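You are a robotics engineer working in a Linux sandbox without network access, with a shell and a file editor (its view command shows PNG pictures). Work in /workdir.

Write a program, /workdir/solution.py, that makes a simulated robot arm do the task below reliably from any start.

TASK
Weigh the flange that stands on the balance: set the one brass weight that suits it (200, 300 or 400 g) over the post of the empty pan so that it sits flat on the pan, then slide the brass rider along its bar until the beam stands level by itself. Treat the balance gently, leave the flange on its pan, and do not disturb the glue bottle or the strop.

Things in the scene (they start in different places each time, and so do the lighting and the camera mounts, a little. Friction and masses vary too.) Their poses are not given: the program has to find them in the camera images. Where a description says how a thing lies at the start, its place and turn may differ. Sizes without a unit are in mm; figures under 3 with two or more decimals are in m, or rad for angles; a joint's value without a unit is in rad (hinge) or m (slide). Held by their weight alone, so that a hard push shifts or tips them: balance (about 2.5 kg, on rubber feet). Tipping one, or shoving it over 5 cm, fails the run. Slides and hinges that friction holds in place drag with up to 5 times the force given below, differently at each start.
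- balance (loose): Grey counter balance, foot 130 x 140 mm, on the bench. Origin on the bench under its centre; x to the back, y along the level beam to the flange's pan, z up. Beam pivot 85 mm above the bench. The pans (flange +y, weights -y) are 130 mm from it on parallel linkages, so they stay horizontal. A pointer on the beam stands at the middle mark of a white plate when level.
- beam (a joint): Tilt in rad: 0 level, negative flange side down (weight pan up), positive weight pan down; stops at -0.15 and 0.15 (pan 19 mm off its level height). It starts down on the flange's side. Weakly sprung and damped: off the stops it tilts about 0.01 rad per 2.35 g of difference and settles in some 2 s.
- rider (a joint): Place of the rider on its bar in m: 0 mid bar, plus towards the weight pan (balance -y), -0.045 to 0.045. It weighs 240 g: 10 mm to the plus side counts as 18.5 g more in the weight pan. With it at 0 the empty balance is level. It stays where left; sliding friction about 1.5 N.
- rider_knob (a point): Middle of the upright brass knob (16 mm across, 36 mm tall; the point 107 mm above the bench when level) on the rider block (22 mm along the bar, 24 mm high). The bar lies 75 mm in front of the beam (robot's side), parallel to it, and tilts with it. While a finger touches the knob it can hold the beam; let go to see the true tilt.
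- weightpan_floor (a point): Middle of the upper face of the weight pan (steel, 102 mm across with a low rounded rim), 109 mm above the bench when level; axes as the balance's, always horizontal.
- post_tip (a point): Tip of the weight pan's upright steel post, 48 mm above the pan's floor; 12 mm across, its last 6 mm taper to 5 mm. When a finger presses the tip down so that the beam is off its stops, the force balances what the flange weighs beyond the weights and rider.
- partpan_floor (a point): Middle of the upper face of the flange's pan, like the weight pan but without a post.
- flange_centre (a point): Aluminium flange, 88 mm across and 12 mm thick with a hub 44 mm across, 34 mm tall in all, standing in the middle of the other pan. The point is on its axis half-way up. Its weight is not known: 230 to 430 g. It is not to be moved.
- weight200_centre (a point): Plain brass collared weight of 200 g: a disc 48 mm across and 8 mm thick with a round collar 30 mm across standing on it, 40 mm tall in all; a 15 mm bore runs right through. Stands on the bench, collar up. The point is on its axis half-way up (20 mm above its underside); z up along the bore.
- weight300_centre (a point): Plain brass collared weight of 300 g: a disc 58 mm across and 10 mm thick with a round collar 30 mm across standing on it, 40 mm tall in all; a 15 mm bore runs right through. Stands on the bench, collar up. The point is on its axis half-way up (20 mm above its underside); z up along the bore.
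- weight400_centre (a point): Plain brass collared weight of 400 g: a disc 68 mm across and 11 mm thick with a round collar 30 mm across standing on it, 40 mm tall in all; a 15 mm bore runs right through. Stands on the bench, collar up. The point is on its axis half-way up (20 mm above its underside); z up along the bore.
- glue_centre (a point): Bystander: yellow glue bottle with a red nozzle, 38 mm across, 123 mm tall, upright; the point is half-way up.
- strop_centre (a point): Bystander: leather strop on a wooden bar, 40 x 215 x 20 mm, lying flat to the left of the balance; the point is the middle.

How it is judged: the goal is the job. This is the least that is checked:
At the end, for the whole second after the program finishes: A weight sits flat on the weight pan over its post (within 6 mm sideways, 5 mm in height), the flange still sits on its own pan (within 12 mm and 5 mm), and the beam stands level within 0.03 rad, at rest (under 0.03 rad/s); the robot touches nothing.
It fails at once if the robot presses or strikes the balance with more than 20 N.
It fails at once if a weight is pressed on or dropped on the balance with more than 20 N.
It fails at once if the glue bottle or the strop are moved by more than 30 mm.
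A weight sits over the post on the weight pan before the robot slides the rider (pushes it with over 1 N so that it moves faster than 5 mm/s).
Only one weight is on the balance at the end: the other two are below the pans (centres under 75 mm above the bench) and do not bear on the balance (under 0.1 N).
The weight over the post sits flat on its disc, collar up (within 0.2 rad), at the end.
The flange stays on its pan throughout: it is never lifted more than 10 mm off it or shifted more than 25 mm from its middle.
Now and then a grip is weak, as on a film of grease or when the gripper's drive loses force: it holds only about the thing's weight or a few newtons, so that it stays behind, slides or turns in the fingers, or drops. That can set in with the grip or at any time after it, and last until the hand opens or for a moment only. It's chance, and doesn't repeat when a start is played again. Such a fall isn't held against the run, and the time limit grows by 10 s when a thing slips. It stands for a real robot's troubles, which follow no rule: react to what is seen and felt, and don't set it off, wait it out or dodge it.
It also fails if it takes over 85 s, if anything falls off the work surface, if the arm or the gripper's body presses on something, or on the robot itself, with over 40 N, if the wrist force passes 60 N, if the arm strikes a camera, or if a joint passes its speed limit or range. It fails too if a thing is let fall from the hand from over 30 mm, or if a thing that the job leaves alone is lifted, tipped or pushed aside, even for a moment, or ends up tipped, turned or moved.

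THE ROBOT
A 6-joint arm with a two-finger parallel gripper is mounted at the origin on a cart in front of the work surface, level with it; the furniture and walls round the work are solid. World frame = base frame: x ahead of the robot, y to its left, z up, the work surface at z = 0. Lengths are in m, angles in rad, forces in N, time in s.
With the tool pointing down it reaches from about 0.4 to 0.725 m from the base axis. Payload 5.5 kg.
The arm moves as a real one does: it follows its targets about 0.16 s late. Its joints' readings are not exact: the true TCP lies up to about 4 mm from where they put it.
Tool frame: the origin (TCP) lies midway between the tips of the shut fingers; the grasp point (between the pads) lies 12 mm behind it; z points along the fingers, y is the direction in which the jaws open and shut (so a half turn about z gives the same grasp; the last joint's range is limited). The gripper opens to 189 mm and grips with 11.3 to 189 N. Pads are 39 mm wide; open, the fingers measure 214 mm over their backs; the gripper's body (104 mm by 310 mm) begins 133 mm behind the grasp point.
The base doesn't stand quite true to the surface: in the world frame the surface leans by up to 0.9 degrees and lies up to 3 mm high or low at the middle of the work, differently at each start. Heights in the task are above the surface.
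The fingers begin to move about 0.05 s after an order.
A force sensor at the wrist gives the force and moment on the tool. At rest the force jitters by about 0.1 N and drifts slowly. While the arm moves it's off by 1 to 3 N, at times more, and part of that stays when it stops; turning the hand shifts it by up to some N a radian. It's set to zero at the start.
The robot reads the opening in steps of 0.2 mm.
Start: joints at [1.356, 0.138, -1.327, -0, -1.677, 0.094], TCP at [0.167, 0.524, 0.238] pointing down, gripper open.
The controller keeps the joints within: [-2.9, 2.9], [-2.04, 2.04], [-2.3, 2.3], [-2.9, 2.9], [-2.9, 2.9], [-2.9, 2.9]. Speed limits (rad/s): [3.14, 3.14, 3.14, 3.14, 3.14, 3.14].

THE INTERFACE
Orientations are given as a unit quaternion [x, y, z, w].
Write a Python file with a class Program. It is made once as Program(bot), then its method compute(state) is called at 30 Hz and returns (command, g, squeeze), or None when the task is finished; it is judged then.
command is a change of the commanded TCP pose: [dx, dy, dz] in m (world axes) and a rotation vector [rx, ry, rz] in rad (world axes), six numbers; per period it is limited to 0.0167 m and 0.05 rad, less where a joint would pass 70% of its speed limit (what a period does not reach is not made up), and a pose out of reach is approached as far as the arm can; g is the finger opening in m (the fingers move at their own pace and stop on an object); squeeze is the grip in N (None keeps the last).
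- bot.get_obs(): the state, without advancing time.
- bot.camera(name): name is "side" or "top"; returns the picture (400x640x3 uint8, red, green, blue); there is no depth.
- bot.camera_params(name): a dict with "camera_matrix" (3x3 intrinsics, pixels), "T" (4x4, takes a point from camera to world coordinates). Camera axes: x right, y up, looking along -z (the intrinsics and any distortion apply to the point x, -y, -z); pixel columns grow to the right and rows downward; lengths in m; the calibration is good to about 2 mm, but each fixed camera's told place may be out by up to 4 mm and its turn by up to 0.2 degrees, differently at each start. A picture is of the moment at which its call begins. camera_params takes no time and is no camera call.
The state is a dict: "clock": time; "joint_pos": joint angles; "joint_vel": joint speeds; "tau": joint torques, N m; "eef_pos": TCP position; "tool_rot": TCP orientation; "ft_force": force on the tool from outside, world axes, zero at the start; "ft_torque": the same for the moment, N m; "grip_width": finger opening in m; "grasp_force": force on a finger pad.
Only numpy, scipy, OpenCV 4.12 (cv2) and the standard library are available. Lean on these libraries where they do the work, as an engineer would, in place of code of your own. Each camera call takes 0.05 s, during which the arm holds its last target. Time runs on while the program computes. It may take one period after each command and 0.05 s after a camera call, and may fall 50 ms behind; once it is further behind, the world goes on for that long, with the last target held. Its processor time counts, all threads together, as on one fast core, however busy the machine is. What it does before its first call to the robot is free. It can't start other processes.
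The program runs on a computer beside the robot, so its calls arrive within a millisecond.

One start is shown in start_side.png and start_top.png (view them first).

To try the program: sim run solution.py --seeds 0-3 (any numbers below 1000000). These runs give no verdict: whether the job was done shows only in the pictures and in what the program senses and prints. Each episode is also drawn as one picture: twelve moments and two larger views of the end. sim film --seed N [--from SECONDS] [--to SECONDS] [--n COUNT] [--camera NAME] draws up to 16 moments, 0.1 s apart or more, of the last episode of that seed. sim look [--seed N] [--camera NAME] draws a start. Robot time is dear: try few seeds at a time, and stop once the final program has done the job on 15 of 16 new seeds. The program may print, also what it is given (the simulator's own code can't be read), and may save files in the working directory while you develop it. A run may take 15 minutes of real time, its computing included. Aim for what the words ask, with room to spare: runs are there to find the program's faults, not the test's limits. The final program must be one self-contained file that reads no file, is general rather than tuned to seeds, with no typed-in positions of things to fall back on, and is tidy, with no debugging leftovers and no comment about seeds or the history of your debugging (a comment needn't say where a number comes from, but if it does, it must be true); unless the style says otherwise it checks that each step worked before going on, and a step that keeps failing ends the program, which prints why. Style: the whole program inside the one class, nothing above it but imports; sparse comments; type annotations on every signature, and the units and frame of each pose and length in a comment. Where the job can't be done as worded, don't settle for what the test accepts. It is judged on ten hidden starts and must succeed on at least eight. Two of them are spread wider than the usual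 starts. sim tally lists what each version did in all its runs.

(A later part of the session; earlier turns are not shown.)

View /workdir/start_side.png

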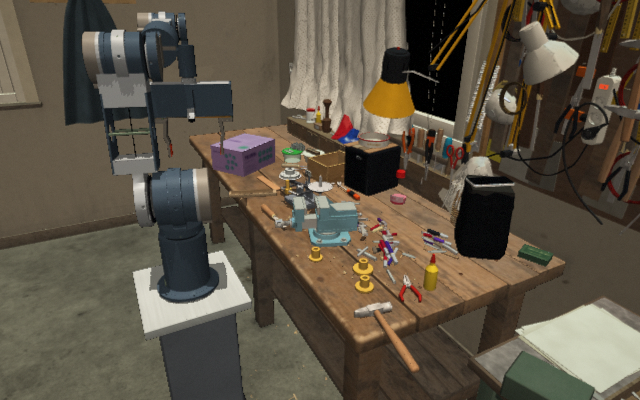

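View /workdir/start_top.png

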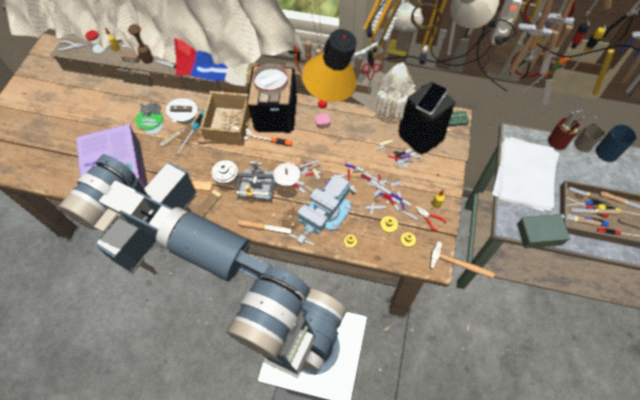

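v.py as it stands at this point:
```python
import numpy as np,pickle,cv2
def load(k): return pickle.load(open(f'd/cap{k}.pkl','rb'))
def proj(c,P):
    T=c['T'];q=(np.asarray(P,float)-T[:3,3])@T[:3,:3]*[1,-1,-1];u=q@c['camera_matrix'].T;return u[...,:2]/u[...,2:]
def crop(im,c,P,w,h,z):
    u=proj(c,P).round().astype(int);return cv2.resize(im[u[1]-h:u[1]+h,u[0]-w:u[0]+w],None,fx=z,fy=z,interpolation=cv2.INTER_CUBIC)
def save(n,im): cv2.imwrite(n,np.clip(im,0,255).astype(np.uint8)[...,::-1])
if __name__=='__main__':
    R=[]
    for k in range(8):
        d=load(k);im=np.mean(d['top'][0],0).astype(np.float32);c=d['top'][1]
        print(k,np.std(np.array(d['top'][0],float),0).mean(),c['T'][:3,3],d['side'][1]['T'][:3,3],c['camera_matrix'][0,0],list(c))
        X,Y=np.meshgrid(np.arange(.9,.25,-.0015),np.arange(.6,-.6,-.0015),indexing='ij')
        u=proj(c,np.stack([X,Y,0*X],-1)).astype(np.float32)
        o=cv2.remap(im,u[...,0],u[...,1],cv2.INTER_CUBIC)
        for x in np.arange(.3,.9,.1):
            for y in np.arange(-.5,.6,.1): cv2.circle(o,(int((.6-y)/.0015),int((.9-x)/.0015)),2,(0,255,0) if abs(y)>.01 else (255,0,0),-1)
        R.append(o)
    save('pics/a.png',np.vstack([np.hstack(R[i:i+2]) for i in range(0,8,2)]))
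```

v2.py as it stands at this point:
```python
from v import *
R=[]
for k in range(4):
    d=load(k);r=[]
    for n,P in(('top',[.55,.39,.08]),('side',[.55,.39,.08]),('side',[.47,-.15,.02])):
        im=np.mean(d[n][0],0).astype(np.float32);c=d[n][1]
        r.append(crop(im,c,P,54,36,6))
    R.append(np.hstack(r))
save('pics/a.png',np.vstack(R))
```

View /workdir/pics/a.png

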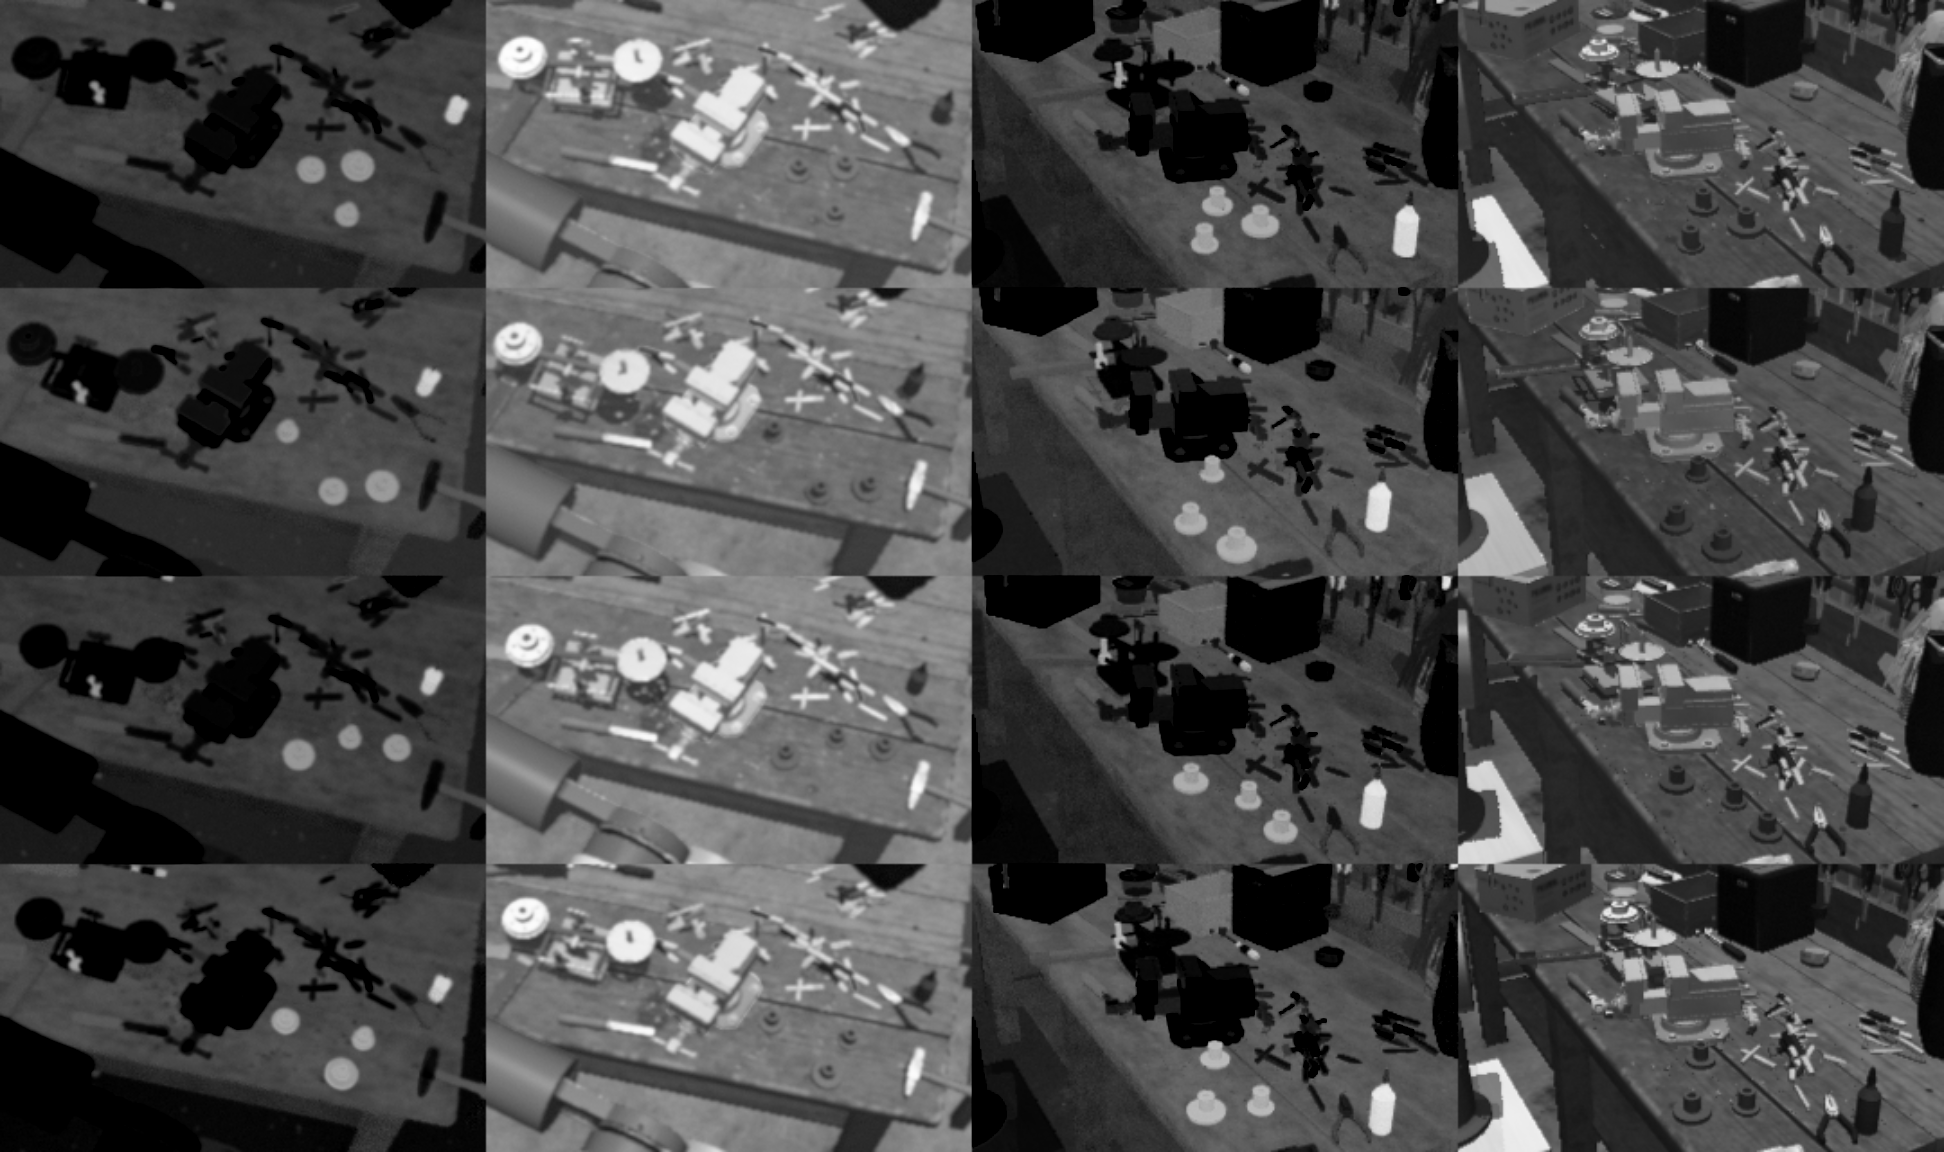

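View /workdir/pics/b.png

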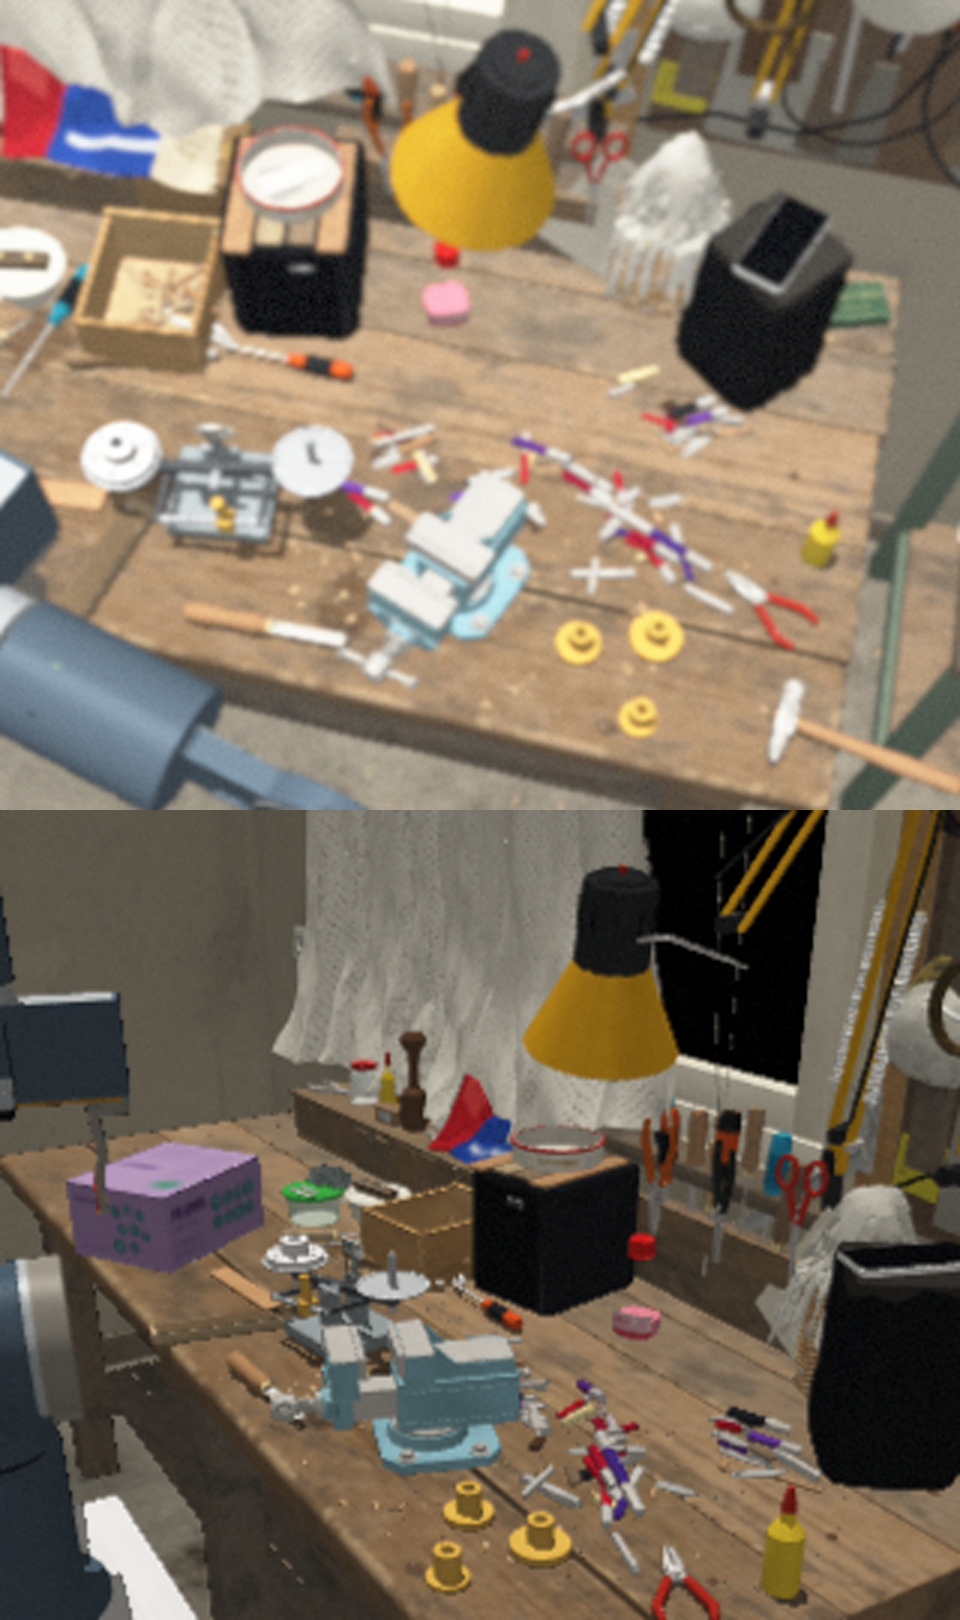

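```bash
cd /workdir; cat > v4.py <<'E'
from v import *
d=load(0)
def tri(a,b):
    A=np.zeros((3,3));B=np.zeros(3);rs=[]
    for n,u in(('top',a),('side',(b[0],b[1]-810))):
        c=d[n][1];u=(np.array(u)+.5)/3-.5+[180,20];r=c['T'][:3,:3]@(np.linalg.inv(c['camera_matrix'])@[*u,1]*[1,-1,-1]);r/=np.linalg.norm(r)
        M=np.eye(3)-np.outer(r,r);A+=M;B+=M@c['T'][:3,3];rs.append((M,c['T'][:3,3]))
    p=np.linalg.solve(A,B);return p.round(3),np.linalg.norm(rs[0][0]@(p-rs[0][1])).round(3)
print('lamp',tri((473,180),(600,1050)),tri((524,54),(622,868)))
print('vice',tri((440,620),(330,1361)),tri((455,596),(362,1357)),tri((476,574),(402,1356)),tri((492,550),(434,1351)),tri((524,492),(514,1359)))
print('post',tri((311,447),(392,1252)),'bottle',tri((833,514),(790,1488)), 'plate',tri((212,432),(348,1238)))
E
python3 v4.py
```

```text
lamp (array([0.818, 0.131, 0.45 ]), np.float64(0.004)) (array([0.802, 0.08 , 0.667]), np.float64(0.004))
vice (array([0.399, 0.067, 0.153]), np.float64(0.007)) (array([0.435, 0.057, 0.153]), np.float64(0.007)) (array([0.475, 0.039, 0.149]), np.float64(0.003)) (array([0.512, 0.027, 0.151]), np.float64(0.003)) (array([0.614, 0.009, 0.123]), np.float64(0.005))
post (array([0.586, 0.276, 0.181]), np.float64(0.0)) bottle (array([ 0.685, -0.378,  0.116]), np.float64(0.002)) plate (array([0.586, 0.41 , 0.162]), np.float64(0.001))
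```

```bash
cd /workdir; cat > p_head.py <<'E'
from collections.abc import Generator
from itertools import permutations
from typing import Any

import cv2
import numpy as np
from scipy import ndimage, optimize
from scipy.spatial.transform import Rotation


class Program:
    # Units are m, rad, N, s and kg. Points are in the world frame and heights of parts are
    # above the bench, unless a comment says otherwise. A yaw is a turn about world z; the hand
    # always points down, and at yaw 0 its jaws shut along world y.
    Steps = Generator[None, None, Any]  # a procedure that yields once per control period
    Solid = list[tuple[float, float, float]]  # upright cylinders: radius, bottom, top [m]

    DT = 1 / 30
    G = 9.81
    UP = np.array([0.0, 0.0, 1.0])
    CAMERAS = ("top", "side")

    # Balance [m, rad, kg], in its own frame with the beam level.
    ARM, PIVOT_Z, STOP = 0.130, 0.085, 0.15
    PAN_R, PAN_Z, POST_R, POST_H = 0.051, 0.109, 0.006, 0.048
    BAR_X, KNOB_Z, KNOB_R, RIDER_END = -0.075, 0.107, 0.008, 0.045
    KG_PER_RAD, KG_PER_M = 0.235, 1.85
    # Weights: mass [kg] -> disc radius and thickness [m]; collar radius and full height [m].
    DISCS = {0.2: (0.024, 0.008), 0.3: (0.029, 0.010), 0.4: (0.034, 0.011)}
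    COLLAR_R, WEIGHT_H = 0.015, 0.040

    class Failure(Exception):
        pass

E
cat > p_vis.py <<'E'
    # ---- Vision ----

    def look(self, frames: int = 2) -> None:
        self.images = {
            cam: np.mean([self.bot.camera(cam) for _ in range(frames)], axis=0, dtype=np.float32)
            for cam in self.CAMERAS}

    def project(self, cam: str, points: np.ndarray) -> np.ndarray:
        # World points [m] -> pixels (column, row).
        pose, matrix = self.calibration[cam]["T"], self.calibration[cam]["camera_matrix"]
        rays = ((points - pose[:3, 3]) @ pose[:3, :3] * [1, -1, -1]) @ matrix.T
        return rays[..., :2] / rays[..., 2:]

    def unproject(self, cam: str, pixel: np.ndarray, z: float) -> np.ndarray:
        # The world point [m] seen at a pixel, given its world height z [m].
        pose, matrix = self.calibration[cam]["T"], self.calibration[cam]["camera_matrix"]
        ray = pose[:3, :3] @ (np.linalg.solve(matrix, [*pixel, 1.0]) * [1, -1, -1])
        return pose[:3, 3] + ray * (z - pose[2, 3]) / ray[2]

    def fuse(self, seen: dict[str, np.ndarray]) -> np.ndarray:
        # The world point [m] that best suits each camera's estimate, at their common height.
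        def misfit(point: np.ndarray) -> np.ndarray:
            pixels = [self.project(cam, point) - self.project(cam, p) for cam, p in seen.items()]
            return np.append(pixels, (point[2] - seen["top"][2]) / 0.004)

        return np.append(optimize.least_squares(misfit, seen["top"]).x[:2], seen["top"][2])

    def sample(self, cam: str, image: np.ndarray, points: np.ndarray) -> np.ndarray:
        # Image values at world points [m].
        pixels = self.project(cam, points)
        return ndimage.map_coordinates(
            image, [pixels[..., 1], pixels[..., 0]], output=float, order=1, mode="nearest")

    def brassiness(self, cam: str) -> np.ndarray:
        red, green, blue = cv2.split(self.images[cam])
        return np.maximum((np.minimum(red, green) - blue) / (green + 15), 0)

    def whiteness(self, cam: str) -> np.ndarray:
        return np.minimum.reduce(cv2.split(self.images[cam]))

    def circle(self, radius: float, count: int = 48) -> np.ndarray:
        # Horizontal circle about the origin [m].
        angles = np.linspace(0, 2 * np.pi, count, endpoint=False)
        return radius * np.column_stack([np.cos(angles), np.sin(angles), 0 * angles])

    def match(self, cam: str, image: np.ndarray, parts: list[np.ndarray], guess: np.ndarray,
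              reach: int) -> tuple[float, np.ndarray]:
        # Seeks the outline of convex parts (points about guess [m]) within reach pixels.
        # Returns the correlation and the world point [m] found, at the height of the guess.
        zoom = 6
        centre = self.project(cam, guess)
        outlines = [self.project(cam, guess + part) - centre for part in parts]
        low = np.floor(np.vstack(outlines).min(axis=0)) - 3
        size = (np.ceil(np.vstack(outlines).max(axis=0)) + 3 - low).astype(int)
        template = np.zeros(size[::-1] * zoom, np.float32)
        for outline in outlines:
            corners = np.round((outline - low) * zoom).astype(np.int32)
            cv2.fillConvexPoly(template, cv2.convexHull(corners), 1.0)
        warp = np.column_stack([np.eye(2) / zoom, centre + low - reach])
        patch = cv2.warpAffine(image, warp, ((size + 2 * reach) * zoom).tolist(),
                               flags=cv2.INTER_LINEAR | cv2.WARP_INVERSE_MAP)
        scores = cv2.matchTemplate(
            patch, cv2.GaussianBlur(template, (0, 0), 0.7 * zoom), cv2.TM_CCOEFF_NORMED)
        _, score, _, peak = cv2.minMaxLoc(scores)
        return score, self.unproject(cam, centre + np.array(peak) / zoom - reach, guess[2])

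    def cylinder(self, radius: float, bottom: float, top: float) -> np.ndarray:
        # Rims of an upright cylinder on the z axis [m].
        return np.vstack([self.circle(radius) + z * self.UP for z in (bottom, top)])

    def weight_shape(self, mass: float) -> list[np.ndarray]:
        # About the middle of the weight's underside [m].
        radius, thickness = self.DISCS[mass]
        return [self.cylinder(radius, 0, thickness), self.cylinder(self.COLLAR_R, 0, self.WEIGHT_H)]

    def fit_rim(self, cam: str, guess: np.ndarray) -> np.ndarray:
        # Middle of a pan's floor [m] from its bright rim, at the height of the guess.
        white = self.whiteness(cam)
        pixels = self.project(cam, guess + self.circle(self.PAN_R))
        normals = (np.roll(pixels, -1, axis=0) - np.roll(pixels, 1, axis=0))[:, ::-1] * [-1, 1]
        normals /= np.linalg.norm(normals, axis=1, keepdims=True)
        shift = np.zeros(2)
        for reach in (4.0, 0.5):
            grid = shift + np.mgrid[-reach:reach:17j, -reach:reach:17j].reshape(2, -1).T
            inner, outer = (
                ndimage.map_coordinates(white, (grid[:, None] + pixels + side * normals).T[::-1], order=1)
                for side in (-1, 1))
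            shift = grid[np.sqrt(np.maximum(inner - outer, 0) + 10).sum(axis=0).argmax()]
        return self.unproject(cam, self.project(cam, guess) + shift, guess[2])

    def find_balance(self) -> None:
        # Sets the balance's origin [m] and heading [rad] from its two round pans.
        cell = 0.004
        grid = np.moveaxis(np.mgrid[0.25:0.85:cell, -0.6:0.8:cell, 0:1], 0, -1)[:, :, 0]
        white = self.whiteness("top")
        candidates = []
        for side in (1, -1):
            points = grid + (self.PAN_Z + side * self.ARM * np.sin(self.STOP)) * self.UP
            plan = self.sample("top", white, points).astype(np.float32)
            score = np.zeros_like(plan)
            for ray in self.circle(1.0, 24)[:, :2]:
                inner, outer = (np.roll(plan, -np.round(ray * (self.PAN_R + d) / cell).astype(int), (0, 1))
                                for d in (-0.009, 0.009))
                score += np.clip(inner - outer, -40, 40) / (40 * 24)
            peaks = (score == ndimage.maximum_filter(score, 9)) & (score > 0.5)
            candidates.append(list(zip(score[peaks], points[peaks])))
        span = 2 * self.ARM * np.cos(self.STOP)
        pairs = [(a + b, p, q) for a, p in candidates[0] for b, q in candidates[1]
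                 if abs(np.linalg.norm((q - p)[:2]) - span) < 0.02 and q[1] - p[1] > span / 2]
        if not pairs:
            raise self.Failure("the balance is not in sight")
        _, pan, other = pairs[np.argmax([pair[0] for pair in pairs])]
        pan = self.fit_rim("top", pan)
        along = self.fit_rim("top", other + 0.002 * self.UP) - pan
        self.heading = float(np.arctan2(-along[0], along[1]))
        reach = self.pan_offset(-self.STOP)
        self.seen_origin = {"top": pan - reach, "side": self.fit_rim("side", pan) - reach}
        self.origin = self.fuse({cam: p + reach for cam, p in self.seen_origin.items()}) - reach

    def from_beam(self, points: np.ndarray, tilt: float) -> np.ndarray:
        # Points [m] on the beam, given in the balance frame when level -> world offsets from
        # the balance's origin at a tilt [rad].
        pivot = self.PIVOT_Z * self.UP
        return Rotation.from_euler("xz", [tilt, self.heading]).apply(points - pivot) + pivot

    def pan_offset(self, tilt: float, side: int = -1) -> np.ndarray:
        # World offset [m] from the balance's origin of the weight pan (side 1: the flange's pan).
        end = self.from_beam(np.array([0, side * self.ARM, self.PIVOT_Z]), tilt)
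        return end + (self.PAN_Z - self.PIVOT_Z) * self.UP

    def knob_offset(self, rider: float, tilt: float) -> np.ndarray:
        # World offset [m] of the knob from the balance's origin; rider is its place on the bar [m].
        return self.from_beam(np.array([self.BAR_X, -rider, self.KNOB_Z]), tilt)

    def find_rider(self, tilt: float) -> float:
        # The rider's place on its bar [m].
        middle = self.knob_offset(0, tilt)
        level = np.array([self.BAR_X, 0, self.KNOB_Z])
        parts = [self.from_beam(level + part, tilt) - middle for part in (
            self.cylinder(self.KNOB_R, -0.018, 0.018), self.cylinder(0.012, -0.042, -0.018))]
        guess = self.seen_origin["top"] + middle
        score, knob = self.match("top", self.brassiness("top"), parts, guess, 13)
        pixel = self.project("top", guess)
        axes = [self.knob_offset(0.01, tilt) - middle, self.from_beam(level + [0.01, 0, 0], tilt) - middle]
        per_metre = (self.project("top", guess + axes) - pixel).T / 0.01
        rider, aside = np.linalg.solve(per_metre, self.project("top", knob) - pixel)
        self.dbg = (score, aside)
        if score < 0.5 or abs(aside) > 0.012:
            raise self.Failure("the rider is not in sight")
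        return float(rider)

    def find_weights(self) -> list[dict[float, tuple[float, np.ndarray]]]:
        # For each brass patch within reach, and each size of weight: how well it looks like that
        # weight standing on the bench, and the middle of its underside [m].
        brass = {cam: self.brassiness(cam) for cam in self.CAMERAS}
        smooth = cv2.GaussianBlur(brass["top"], (0, 0), 3)
        bench = np.mgrid[0.35:0.75:0.01, -0.4:0.4:0.01, 0:1].reshape(3, -1).T
        wood = {cam: float(np.median(self.sample(cam, brass[cam], bench))) for cam in self.CAMERAS}
        brass = {cam: np.maximum(brass[cam], wood[cam]) for cam in self.CAMERAS}
        peaks = (smooth == cv2.dilate(smooth, np.ones((11, 11)))) & (smooth > wood["top"] + 0.1)
        found = []
        for pixel in np.argwhere(peaks)[:, ::-1]:
            guess = self.unproject("top", pixel, 0.012) * [1, 1, 0]
            if guess[0] < 0.25 or np.linalg.norm(guess) > 0.76:
                continue
            fits = {}
            for mass in self.DISCS:
                top_score, top = self.match("top", brass["top"], self.weight_shape(mass), guess, 4)
                side_score, side = self.match("side", brass["side"], self.weight_shape(mass), top, 6)
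                fits[mass] = ((top_score + side_score) / 2, self.fuse({"top": top, "side": side}))
            found.append(fits)
        return found

E
cat > t1.py <<'E'
from v import *
import time
exec(open('p_head.py').read()+open('p_vis.py').read())
np.set_printoptions(precision=4,suppress=True)
R=[]
for k in range(8):
    d=load(k);p=Program();p.calibration={n:d[n][1] for n in p.CAMERAS};p.images={n:np.mean(d[n][0][:2],0,dtype=np.float32) for n in p.CAMERAS}
    t=time.process_time();p.find_balance();r=p.find_rider(-.15);W=p.find_weights()
    print(k,p.origin,p.seen_origin['top']-p.seen_origin['side'],round(p.heading,3),round(r,4),np.array(p.dbg),round(time.process_time()-t,2))
    for w in W: print('    ',w[.3][1],[round(v[0],3) for v in w.values()])
    row=[]
    for n in p.CAMERAS:
        c=d[n][1];P=p.origin+[0,0,.09];im=crop(p.images[n],c,P,48,26,5);u0=proj(c,P).round()-[48,26];o=p.seen_origin[n]
        for q in [*(o+p.pan_offset(-.15)+p.circle(.051)),*(o+p.pan_offset(-.15,1)+p.circle(.051)),o+p.knob_offset(r,-.15),o+p.pan_offset(-.15)+[0,0,.048]]:
            u=(proj(c,q)-u0+.5)*5-.5;cv2.circle(im,tuple(u.round().astype(int).tolist()),1,(255,0,0),-1)
        row.append(im)
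    R.append(np.hstack(row))
save('pics/a.png',np.vstack([np.hstack(R[i:i+2]) for i in range(0,8,2)]))
E
python3 t1.py
```

View /workdir/pics/a.png

```text
0 [0.5761 0.4107 0.    ] [ 0.0032 -0.0078  0.    ] 0.132 0.0207 [0.9251 0.0043] 0.09
     [ 0.513 -0.195  0.   ] [0.75, 0.912, 0.991]
     [ 0.4807 -0.0986  0.    ] [0.907, 0.986, 0.906]
     [ 0.3987 -0.1924  0.    ] [0.985, 0.898, 0.749]
1 [0.5284 0.3998 0.    ] [-0.0054  0.009   0.    ] -0.127 0.021 [0.8191 0.0043] 0.1
     [ 0.6801 -0.3286  0.    ] [0.809, 0.757, 0.696]
     [ 0.4981 -0.0544  0.    ] [0.978, 0.89, 0.758]
     [ 0.4187 -0.273   0.    ] [0.726, 0.915, 0.987]
     [ 0.3856 -0.1737  0.    ] [0.913, 0.984, 0.89]
2 [0.552  0.3902 0.    ] [ 0.0005 -0.0159  0.    ] 0.108 -0.0075 [0.8817 0.0035] 0.1
     [ 0.6385 -0.3437 -0.    ] [0.818, 0.757, 0.694]
     [ 0.4812 -0.189   0.    ] [0.989, 0.915, 0.788]
     [ 0.4804 -0.2969  0.    ] [0.908, 0.99, 0.899]
     [ 0.4177 -0.0956  0.    ] [0.742, 0.899, 0.989]
3 [0.5206 0.3767 0.    ] [0.0009 0.0088 0.    ] 0.029 0.0109 [0.8532 0.0023] 0.09
     [ 0.5043 -0.1879  0.    ] [0.986, 0.905, 0.778]
     [ 0.5055 -0.2914  0.    ] [0.92, 0.978, 0.878]
     [ 0.4376 -0.0898  0.    ] [0.767, 0.927, 0.985]
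4 [0.6032 0.3979 0.    ] [-0.0045 -0.0049  0.    ] -0.124 0.0043 [0.7882 0.0018] 0.1
     [ 0.6415 -0.3779  0.    ] [0.784, 0.723, 0.658]
     [ 0.5124 -0.2494  0.    ] [0.748, 0.914, 0.983]
     [ 0.4793 -0.1567  0.    ] [0.886, 0.946, 0.855]
     [ 0.4192 -0.2441  0.    ] [0.955, 0.867, 0.729]
5 [0.5661 0.4012 0.    ] [-0.0046 -0.0146  0.    ] -0.108 -0.0129 [0.8049 0.0008] 0.1
     [ 0.6316 -0.3705  0.    ] [0.795, 0.734, 0.671]
     [ 0.4877 -0.0532  0.    ] [0.913, 0.982, 0.904]
     [ 0.4823 -0.2264  0.    ] [0.987, 0.902, 0.759]
     [ 0.3922 -0.192   0.    ] [0.738, 0.904, 0.985]
6 [0.5737 0.3879 0.    ] [-0.0056 -0.0119  0.    ] 0.128 -0.0064 [0.8979 0.004 ] 0.09
     [ 0.4473 -0.0451  0.    ] [0.968, 0.896, 0.778]
     [ 0.5042 -0.2729  0.    ] [0.909, 0.987, 0.9]
     [ 0.451  -0.1999  0.    ] [0.745, 0.916, 0.989]
7 [0.5317 0.4002 0.    ] [ 0.0031 -0.0084  0.    ] 0.095 -0.0364 [0.866  0.0024] 0.09
     [ 0.5247 -0.1482  0.    ] [0.947, 0.862, 0.702]
     [ 0.4968 -0.0646  0.    ] [0.746, 0.891, 0.976]
     [ 0.3848 -0.2295 -0.    ] [0.901, 0.987, 0.905]
```

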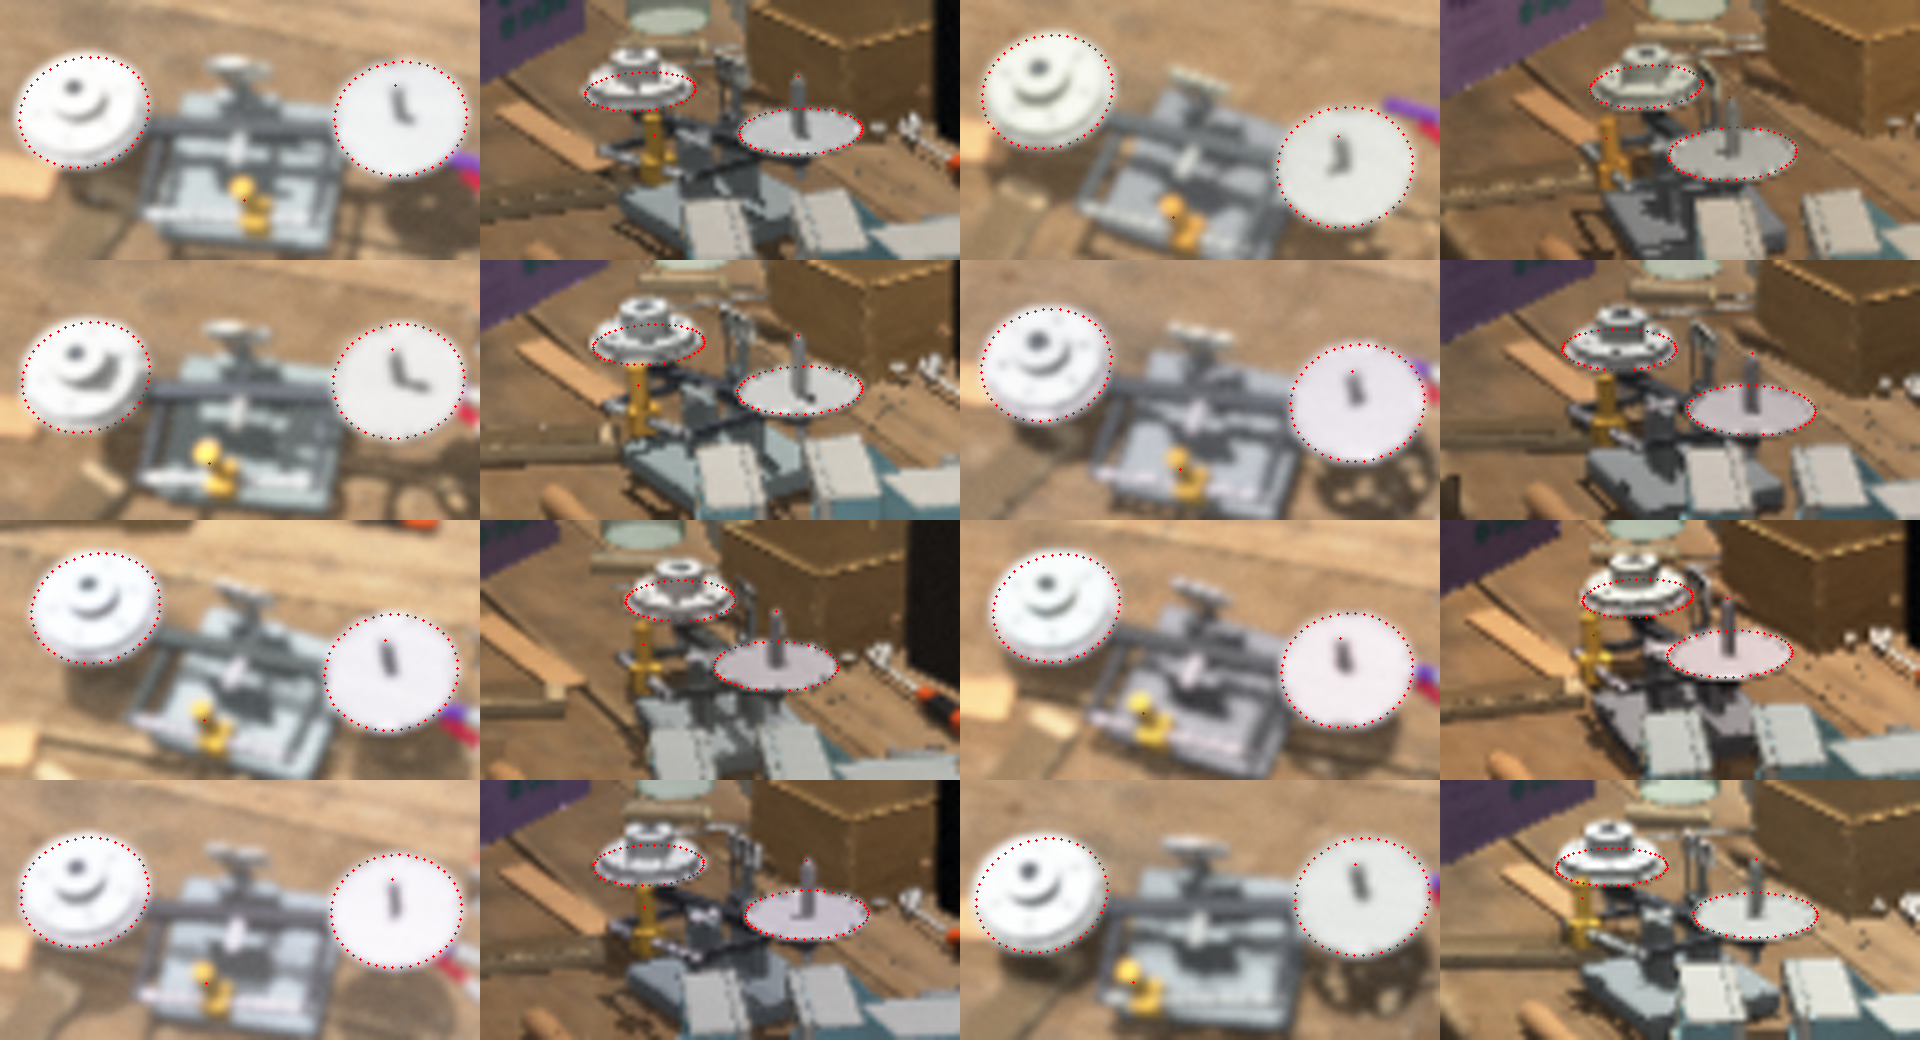

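```bash
cd /workdir; cat > p_mot.py <<'E'
    def __init__(self, bot: Any) -> None:
        self.bot = bot
        self.calibration = {cam: bot.camera_params(cam) for cam in self.CAMERAS}
        self.state = bot.get_obs()
        self.rotation = Rotation.from_quat(self.state["tool_rot"])
        # Commanded TCP position [m] and yaw [rad], finger opening [m] and grip [N].
        self.target = np.array(self.state["eef_pos"])
        self.yaw = float(self.rotation.as_euler("xyz")[2])
        self.opening = float(self.state["grip_width"])
        self.squeeze = self.SOFT
        self.home = (self.target.copy(), self.yaw)
        self.steps = self.run()

    def compute(self, state: dict[str, Any]) -> tuple[np.ndarray, float, float] | None:
        self.state = state
        before = self.target.copy()
        try:
            next(self.steps)
        except StopIteration:
            return None
        except self.Failure as failure:
            print(f"giving up: {failure}")
            return None
        rotation = Rotation.from_euler("xz", [np.pi, self.yaw])
        turn = (rotation * self.rotation.inv()).as_rotvec()
        self.rotation = rotation
        return np.concatenate([self.target - before, turn]), self.opening, self.squeeze

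    # ---- Motion and touch ----

    def wait(self, seconds: float) -> Steps:
        for _ in range(round(seconds / self.DT)):
            yield

    def move(self, goal: np.ndarray, yaw: float | None = None, speed: float = 0.42) -> Steps:
        # Smooth straight move of the TCP to goal [m] and yaw [rad], peaking at speed [m/s].
        start, start_yaw = self.target.copy(), self.yaw
        turn = 0.0 if yaw is None else yaw - start_yaw
        length = np.linalg.norm(goal - start)
        seconds = max(np.pi / 2 * max(length / speed, abs(turn) / 1.45), 2 * np.sqrt(length), self.DT)
        for phase in np.linspace(0, np.pi, int(np.ceil(seconds / self.DT)) + 1)[1:]:
            share = (1 - np.cos(phase)) / 2
            self.target, self.yaw = start + share * (goal - start), start_yaw + share * turn
            yield

    def average(self, key: str, seconds: float) -> Steps:
        readings = []
        for _ in self.wait(seconds):
            yield
            readings.append(self.state[key])
        return np.mean(readings, axis=0)

E
cat > dev.py <<'E'

import pickle,os
_P=Program
class Program(_P):
    def __init__(s,bot):
        s.L=[];s.I=[];s.k=len([f for f in os.listdir('d') if f.startswith('log')])
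        s.fn='d/log_%d.pkl'%int(abs(bot.camera_params('top')['T'][0,3])*1e6);print(s.fn)
        np.set_printoptions(precision=4,suppress=True)
        super().__init__(bot)
    def look(s,*a):
        super().look(*a);s.I.append((s.state['clock'],s.images))
    def compute(s,st):
        try: r=super().compute(st)
        except Exception:
            import traceback;print(traceback.format_exc());r=None
        g=s.steps;nm=[]
        while g is not None and hasattr(g,'gi_code'): nm.append(g.gi_code.co_name);g=g.gi_yieldfrom
        s.L.append(dict(st,target=s.target.copy(),yaw=s.yaw,op=s.opening,nm='/'.join(nm[1:])))
        if r is None or st['clock']>84 and len(s.L)%60==0 or np.linalg.norm(st['ft_force'])>15: pickle.dump((s.L,s.I,s.calibration),open(s.fn,'wb'))
        return r
E
cat > e1.py <<'E'
    SOFT=11.3
    def run(self):
        self.look();self.find_balance();print(self.find_rider(-.15))
        tip=self.origin+self.pan_offset(-.15)+self.POST_H*self.UP;print(tip)
        self.opening=.04
        az=np.arctan2(tip[1],tip[0])
        yield from self.move(tip+.04*self.UP,az+np.pi/2)
        yield from self.move(tip-.02*self.UP)
        for yaw in(az+np.pi/2,az):
            yield from self.move(tip-.02*self.UP,yaw)
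            yield from self.wait(.6)
            f0=yield from self.average('ft_force',.3)
            ax=np.array([-np.sin(yaw),np.cos(yaw),0])
            while self.opening>.008:
                self.opening-=.0005
                yield
                f=(self.state['ft_force']-f0)@ax
                if abs(f)>1:break
            w=self.state['grip_width'];print(self.state['clock'],f,w)
            tip=tip+ax*np.sign(f)*(w/2-.006)
            self.opening=.04
            yield from self.wait(.3)
        print(tip)
        yield from self.move(tip+.012*self.UP)
        self.opening=0
        yield from self.wait(1)
        for dz in(-.008,-.014,-.02,-.026,-.02,-.014,-.008,.012,-.014,.012):
            yield from self.move(tip+dz*self.UP,speed=.03)
            yield from self.wait(1)
E
cat p_head.py p_mot.py p_vis.py e1.py dev.py > x.py; sim run x.py --seeds 0
cat > pl.py <<'E'
import pickle,sys,numpy as np,cv2
L=pickle.load(open(sys.argv[1],'rb'))[0]
a,b=(float(sys.argv[2]),float(sys.argv[3])) if len(sys.argv)>2 else (0,999)
L=[l for l in L if a<=l['clock']<=b];g=lambda k:np.array([l[k] for l in L]).reshape(len(L),-1);t=g('clock')[:,0]
P=[('F',g('ft_force')),('M',g('ft_torque')),('z',np.c_[g('eef_pos')[:,2],g('target')[:,2]]),('err mm',np.clip(g('eef_pos')-g('target'),-.003,.003)*1e3),('w',np.clip(np.c_[g('grip_width'),g('op')],0,.07)),('gf',g('grasp_force'))]
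W=1800;out=[]
for n,Y in P:
    H=400 if n=='F' else 170
    im=np.full((H,W,3),255,np.uint8);lo,hi=Y.min(),Y.max()+1e-6;X=lambda t:60+(t-L[0]['clock'])/(L[-1]['clock']-L[0]['clock'])*(W-70);V=lambda y:H-15-(y-lo)/(hi-lo)*(H-25)
    for s in range(int(t[0])+1,int(t[-1])+1): cv2.line(im,(int(X(s)),0),(int(X(s)),H),(225,)*3);cv2.putText(im,str(s),(int(X(s)),H-2),0,.35,(0,0,0))
    for y in np.linspace(lo,hi,9 if n=='F' else 5): cv2.line(im,(60,int(V(y))),(W,int(V(y))),(225,)*3);cv2.putText(im,'%.3f'%y,(0,int(V(y))+3),0,.4,(0,0,0))
    for y,c in zip(Y.T,[(0,0,255),(0,160,0),(255,0,0)]): cv2.polylines(im,[np.c_[X(t),V(y)].astype(np.int32)],0,c,1,cv2.LINE_AA)
    cv2.putText(im,n,(70,15),0,.5,(0,0,0));out.append(im)
cv2.imwrite('pics/p.png',np.vstack(out))
E
python3 pl.py d/log_270604.pkl
```

View /workdir/pics/p.png

```text
seed 0: ran (29.33 s)
  peaks (forces smoothed over 0.04 s; joint_speed as a share of its limit): {'wrist_N': 7.46, 'joint_speed': 0.45}
  printed:
    d/log_270604.pkl
    0.020696521018527054
    [0.5931 0.2833 0.1764]
    4.9333 1.6711593987812765 0.01921
    9.5 -2.2104949005189387 0.01666
    [0.5908 0.2796 0.1764]
seed 0 drawn, picture: /workdir/pics/film_9_0.png
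1 run
```

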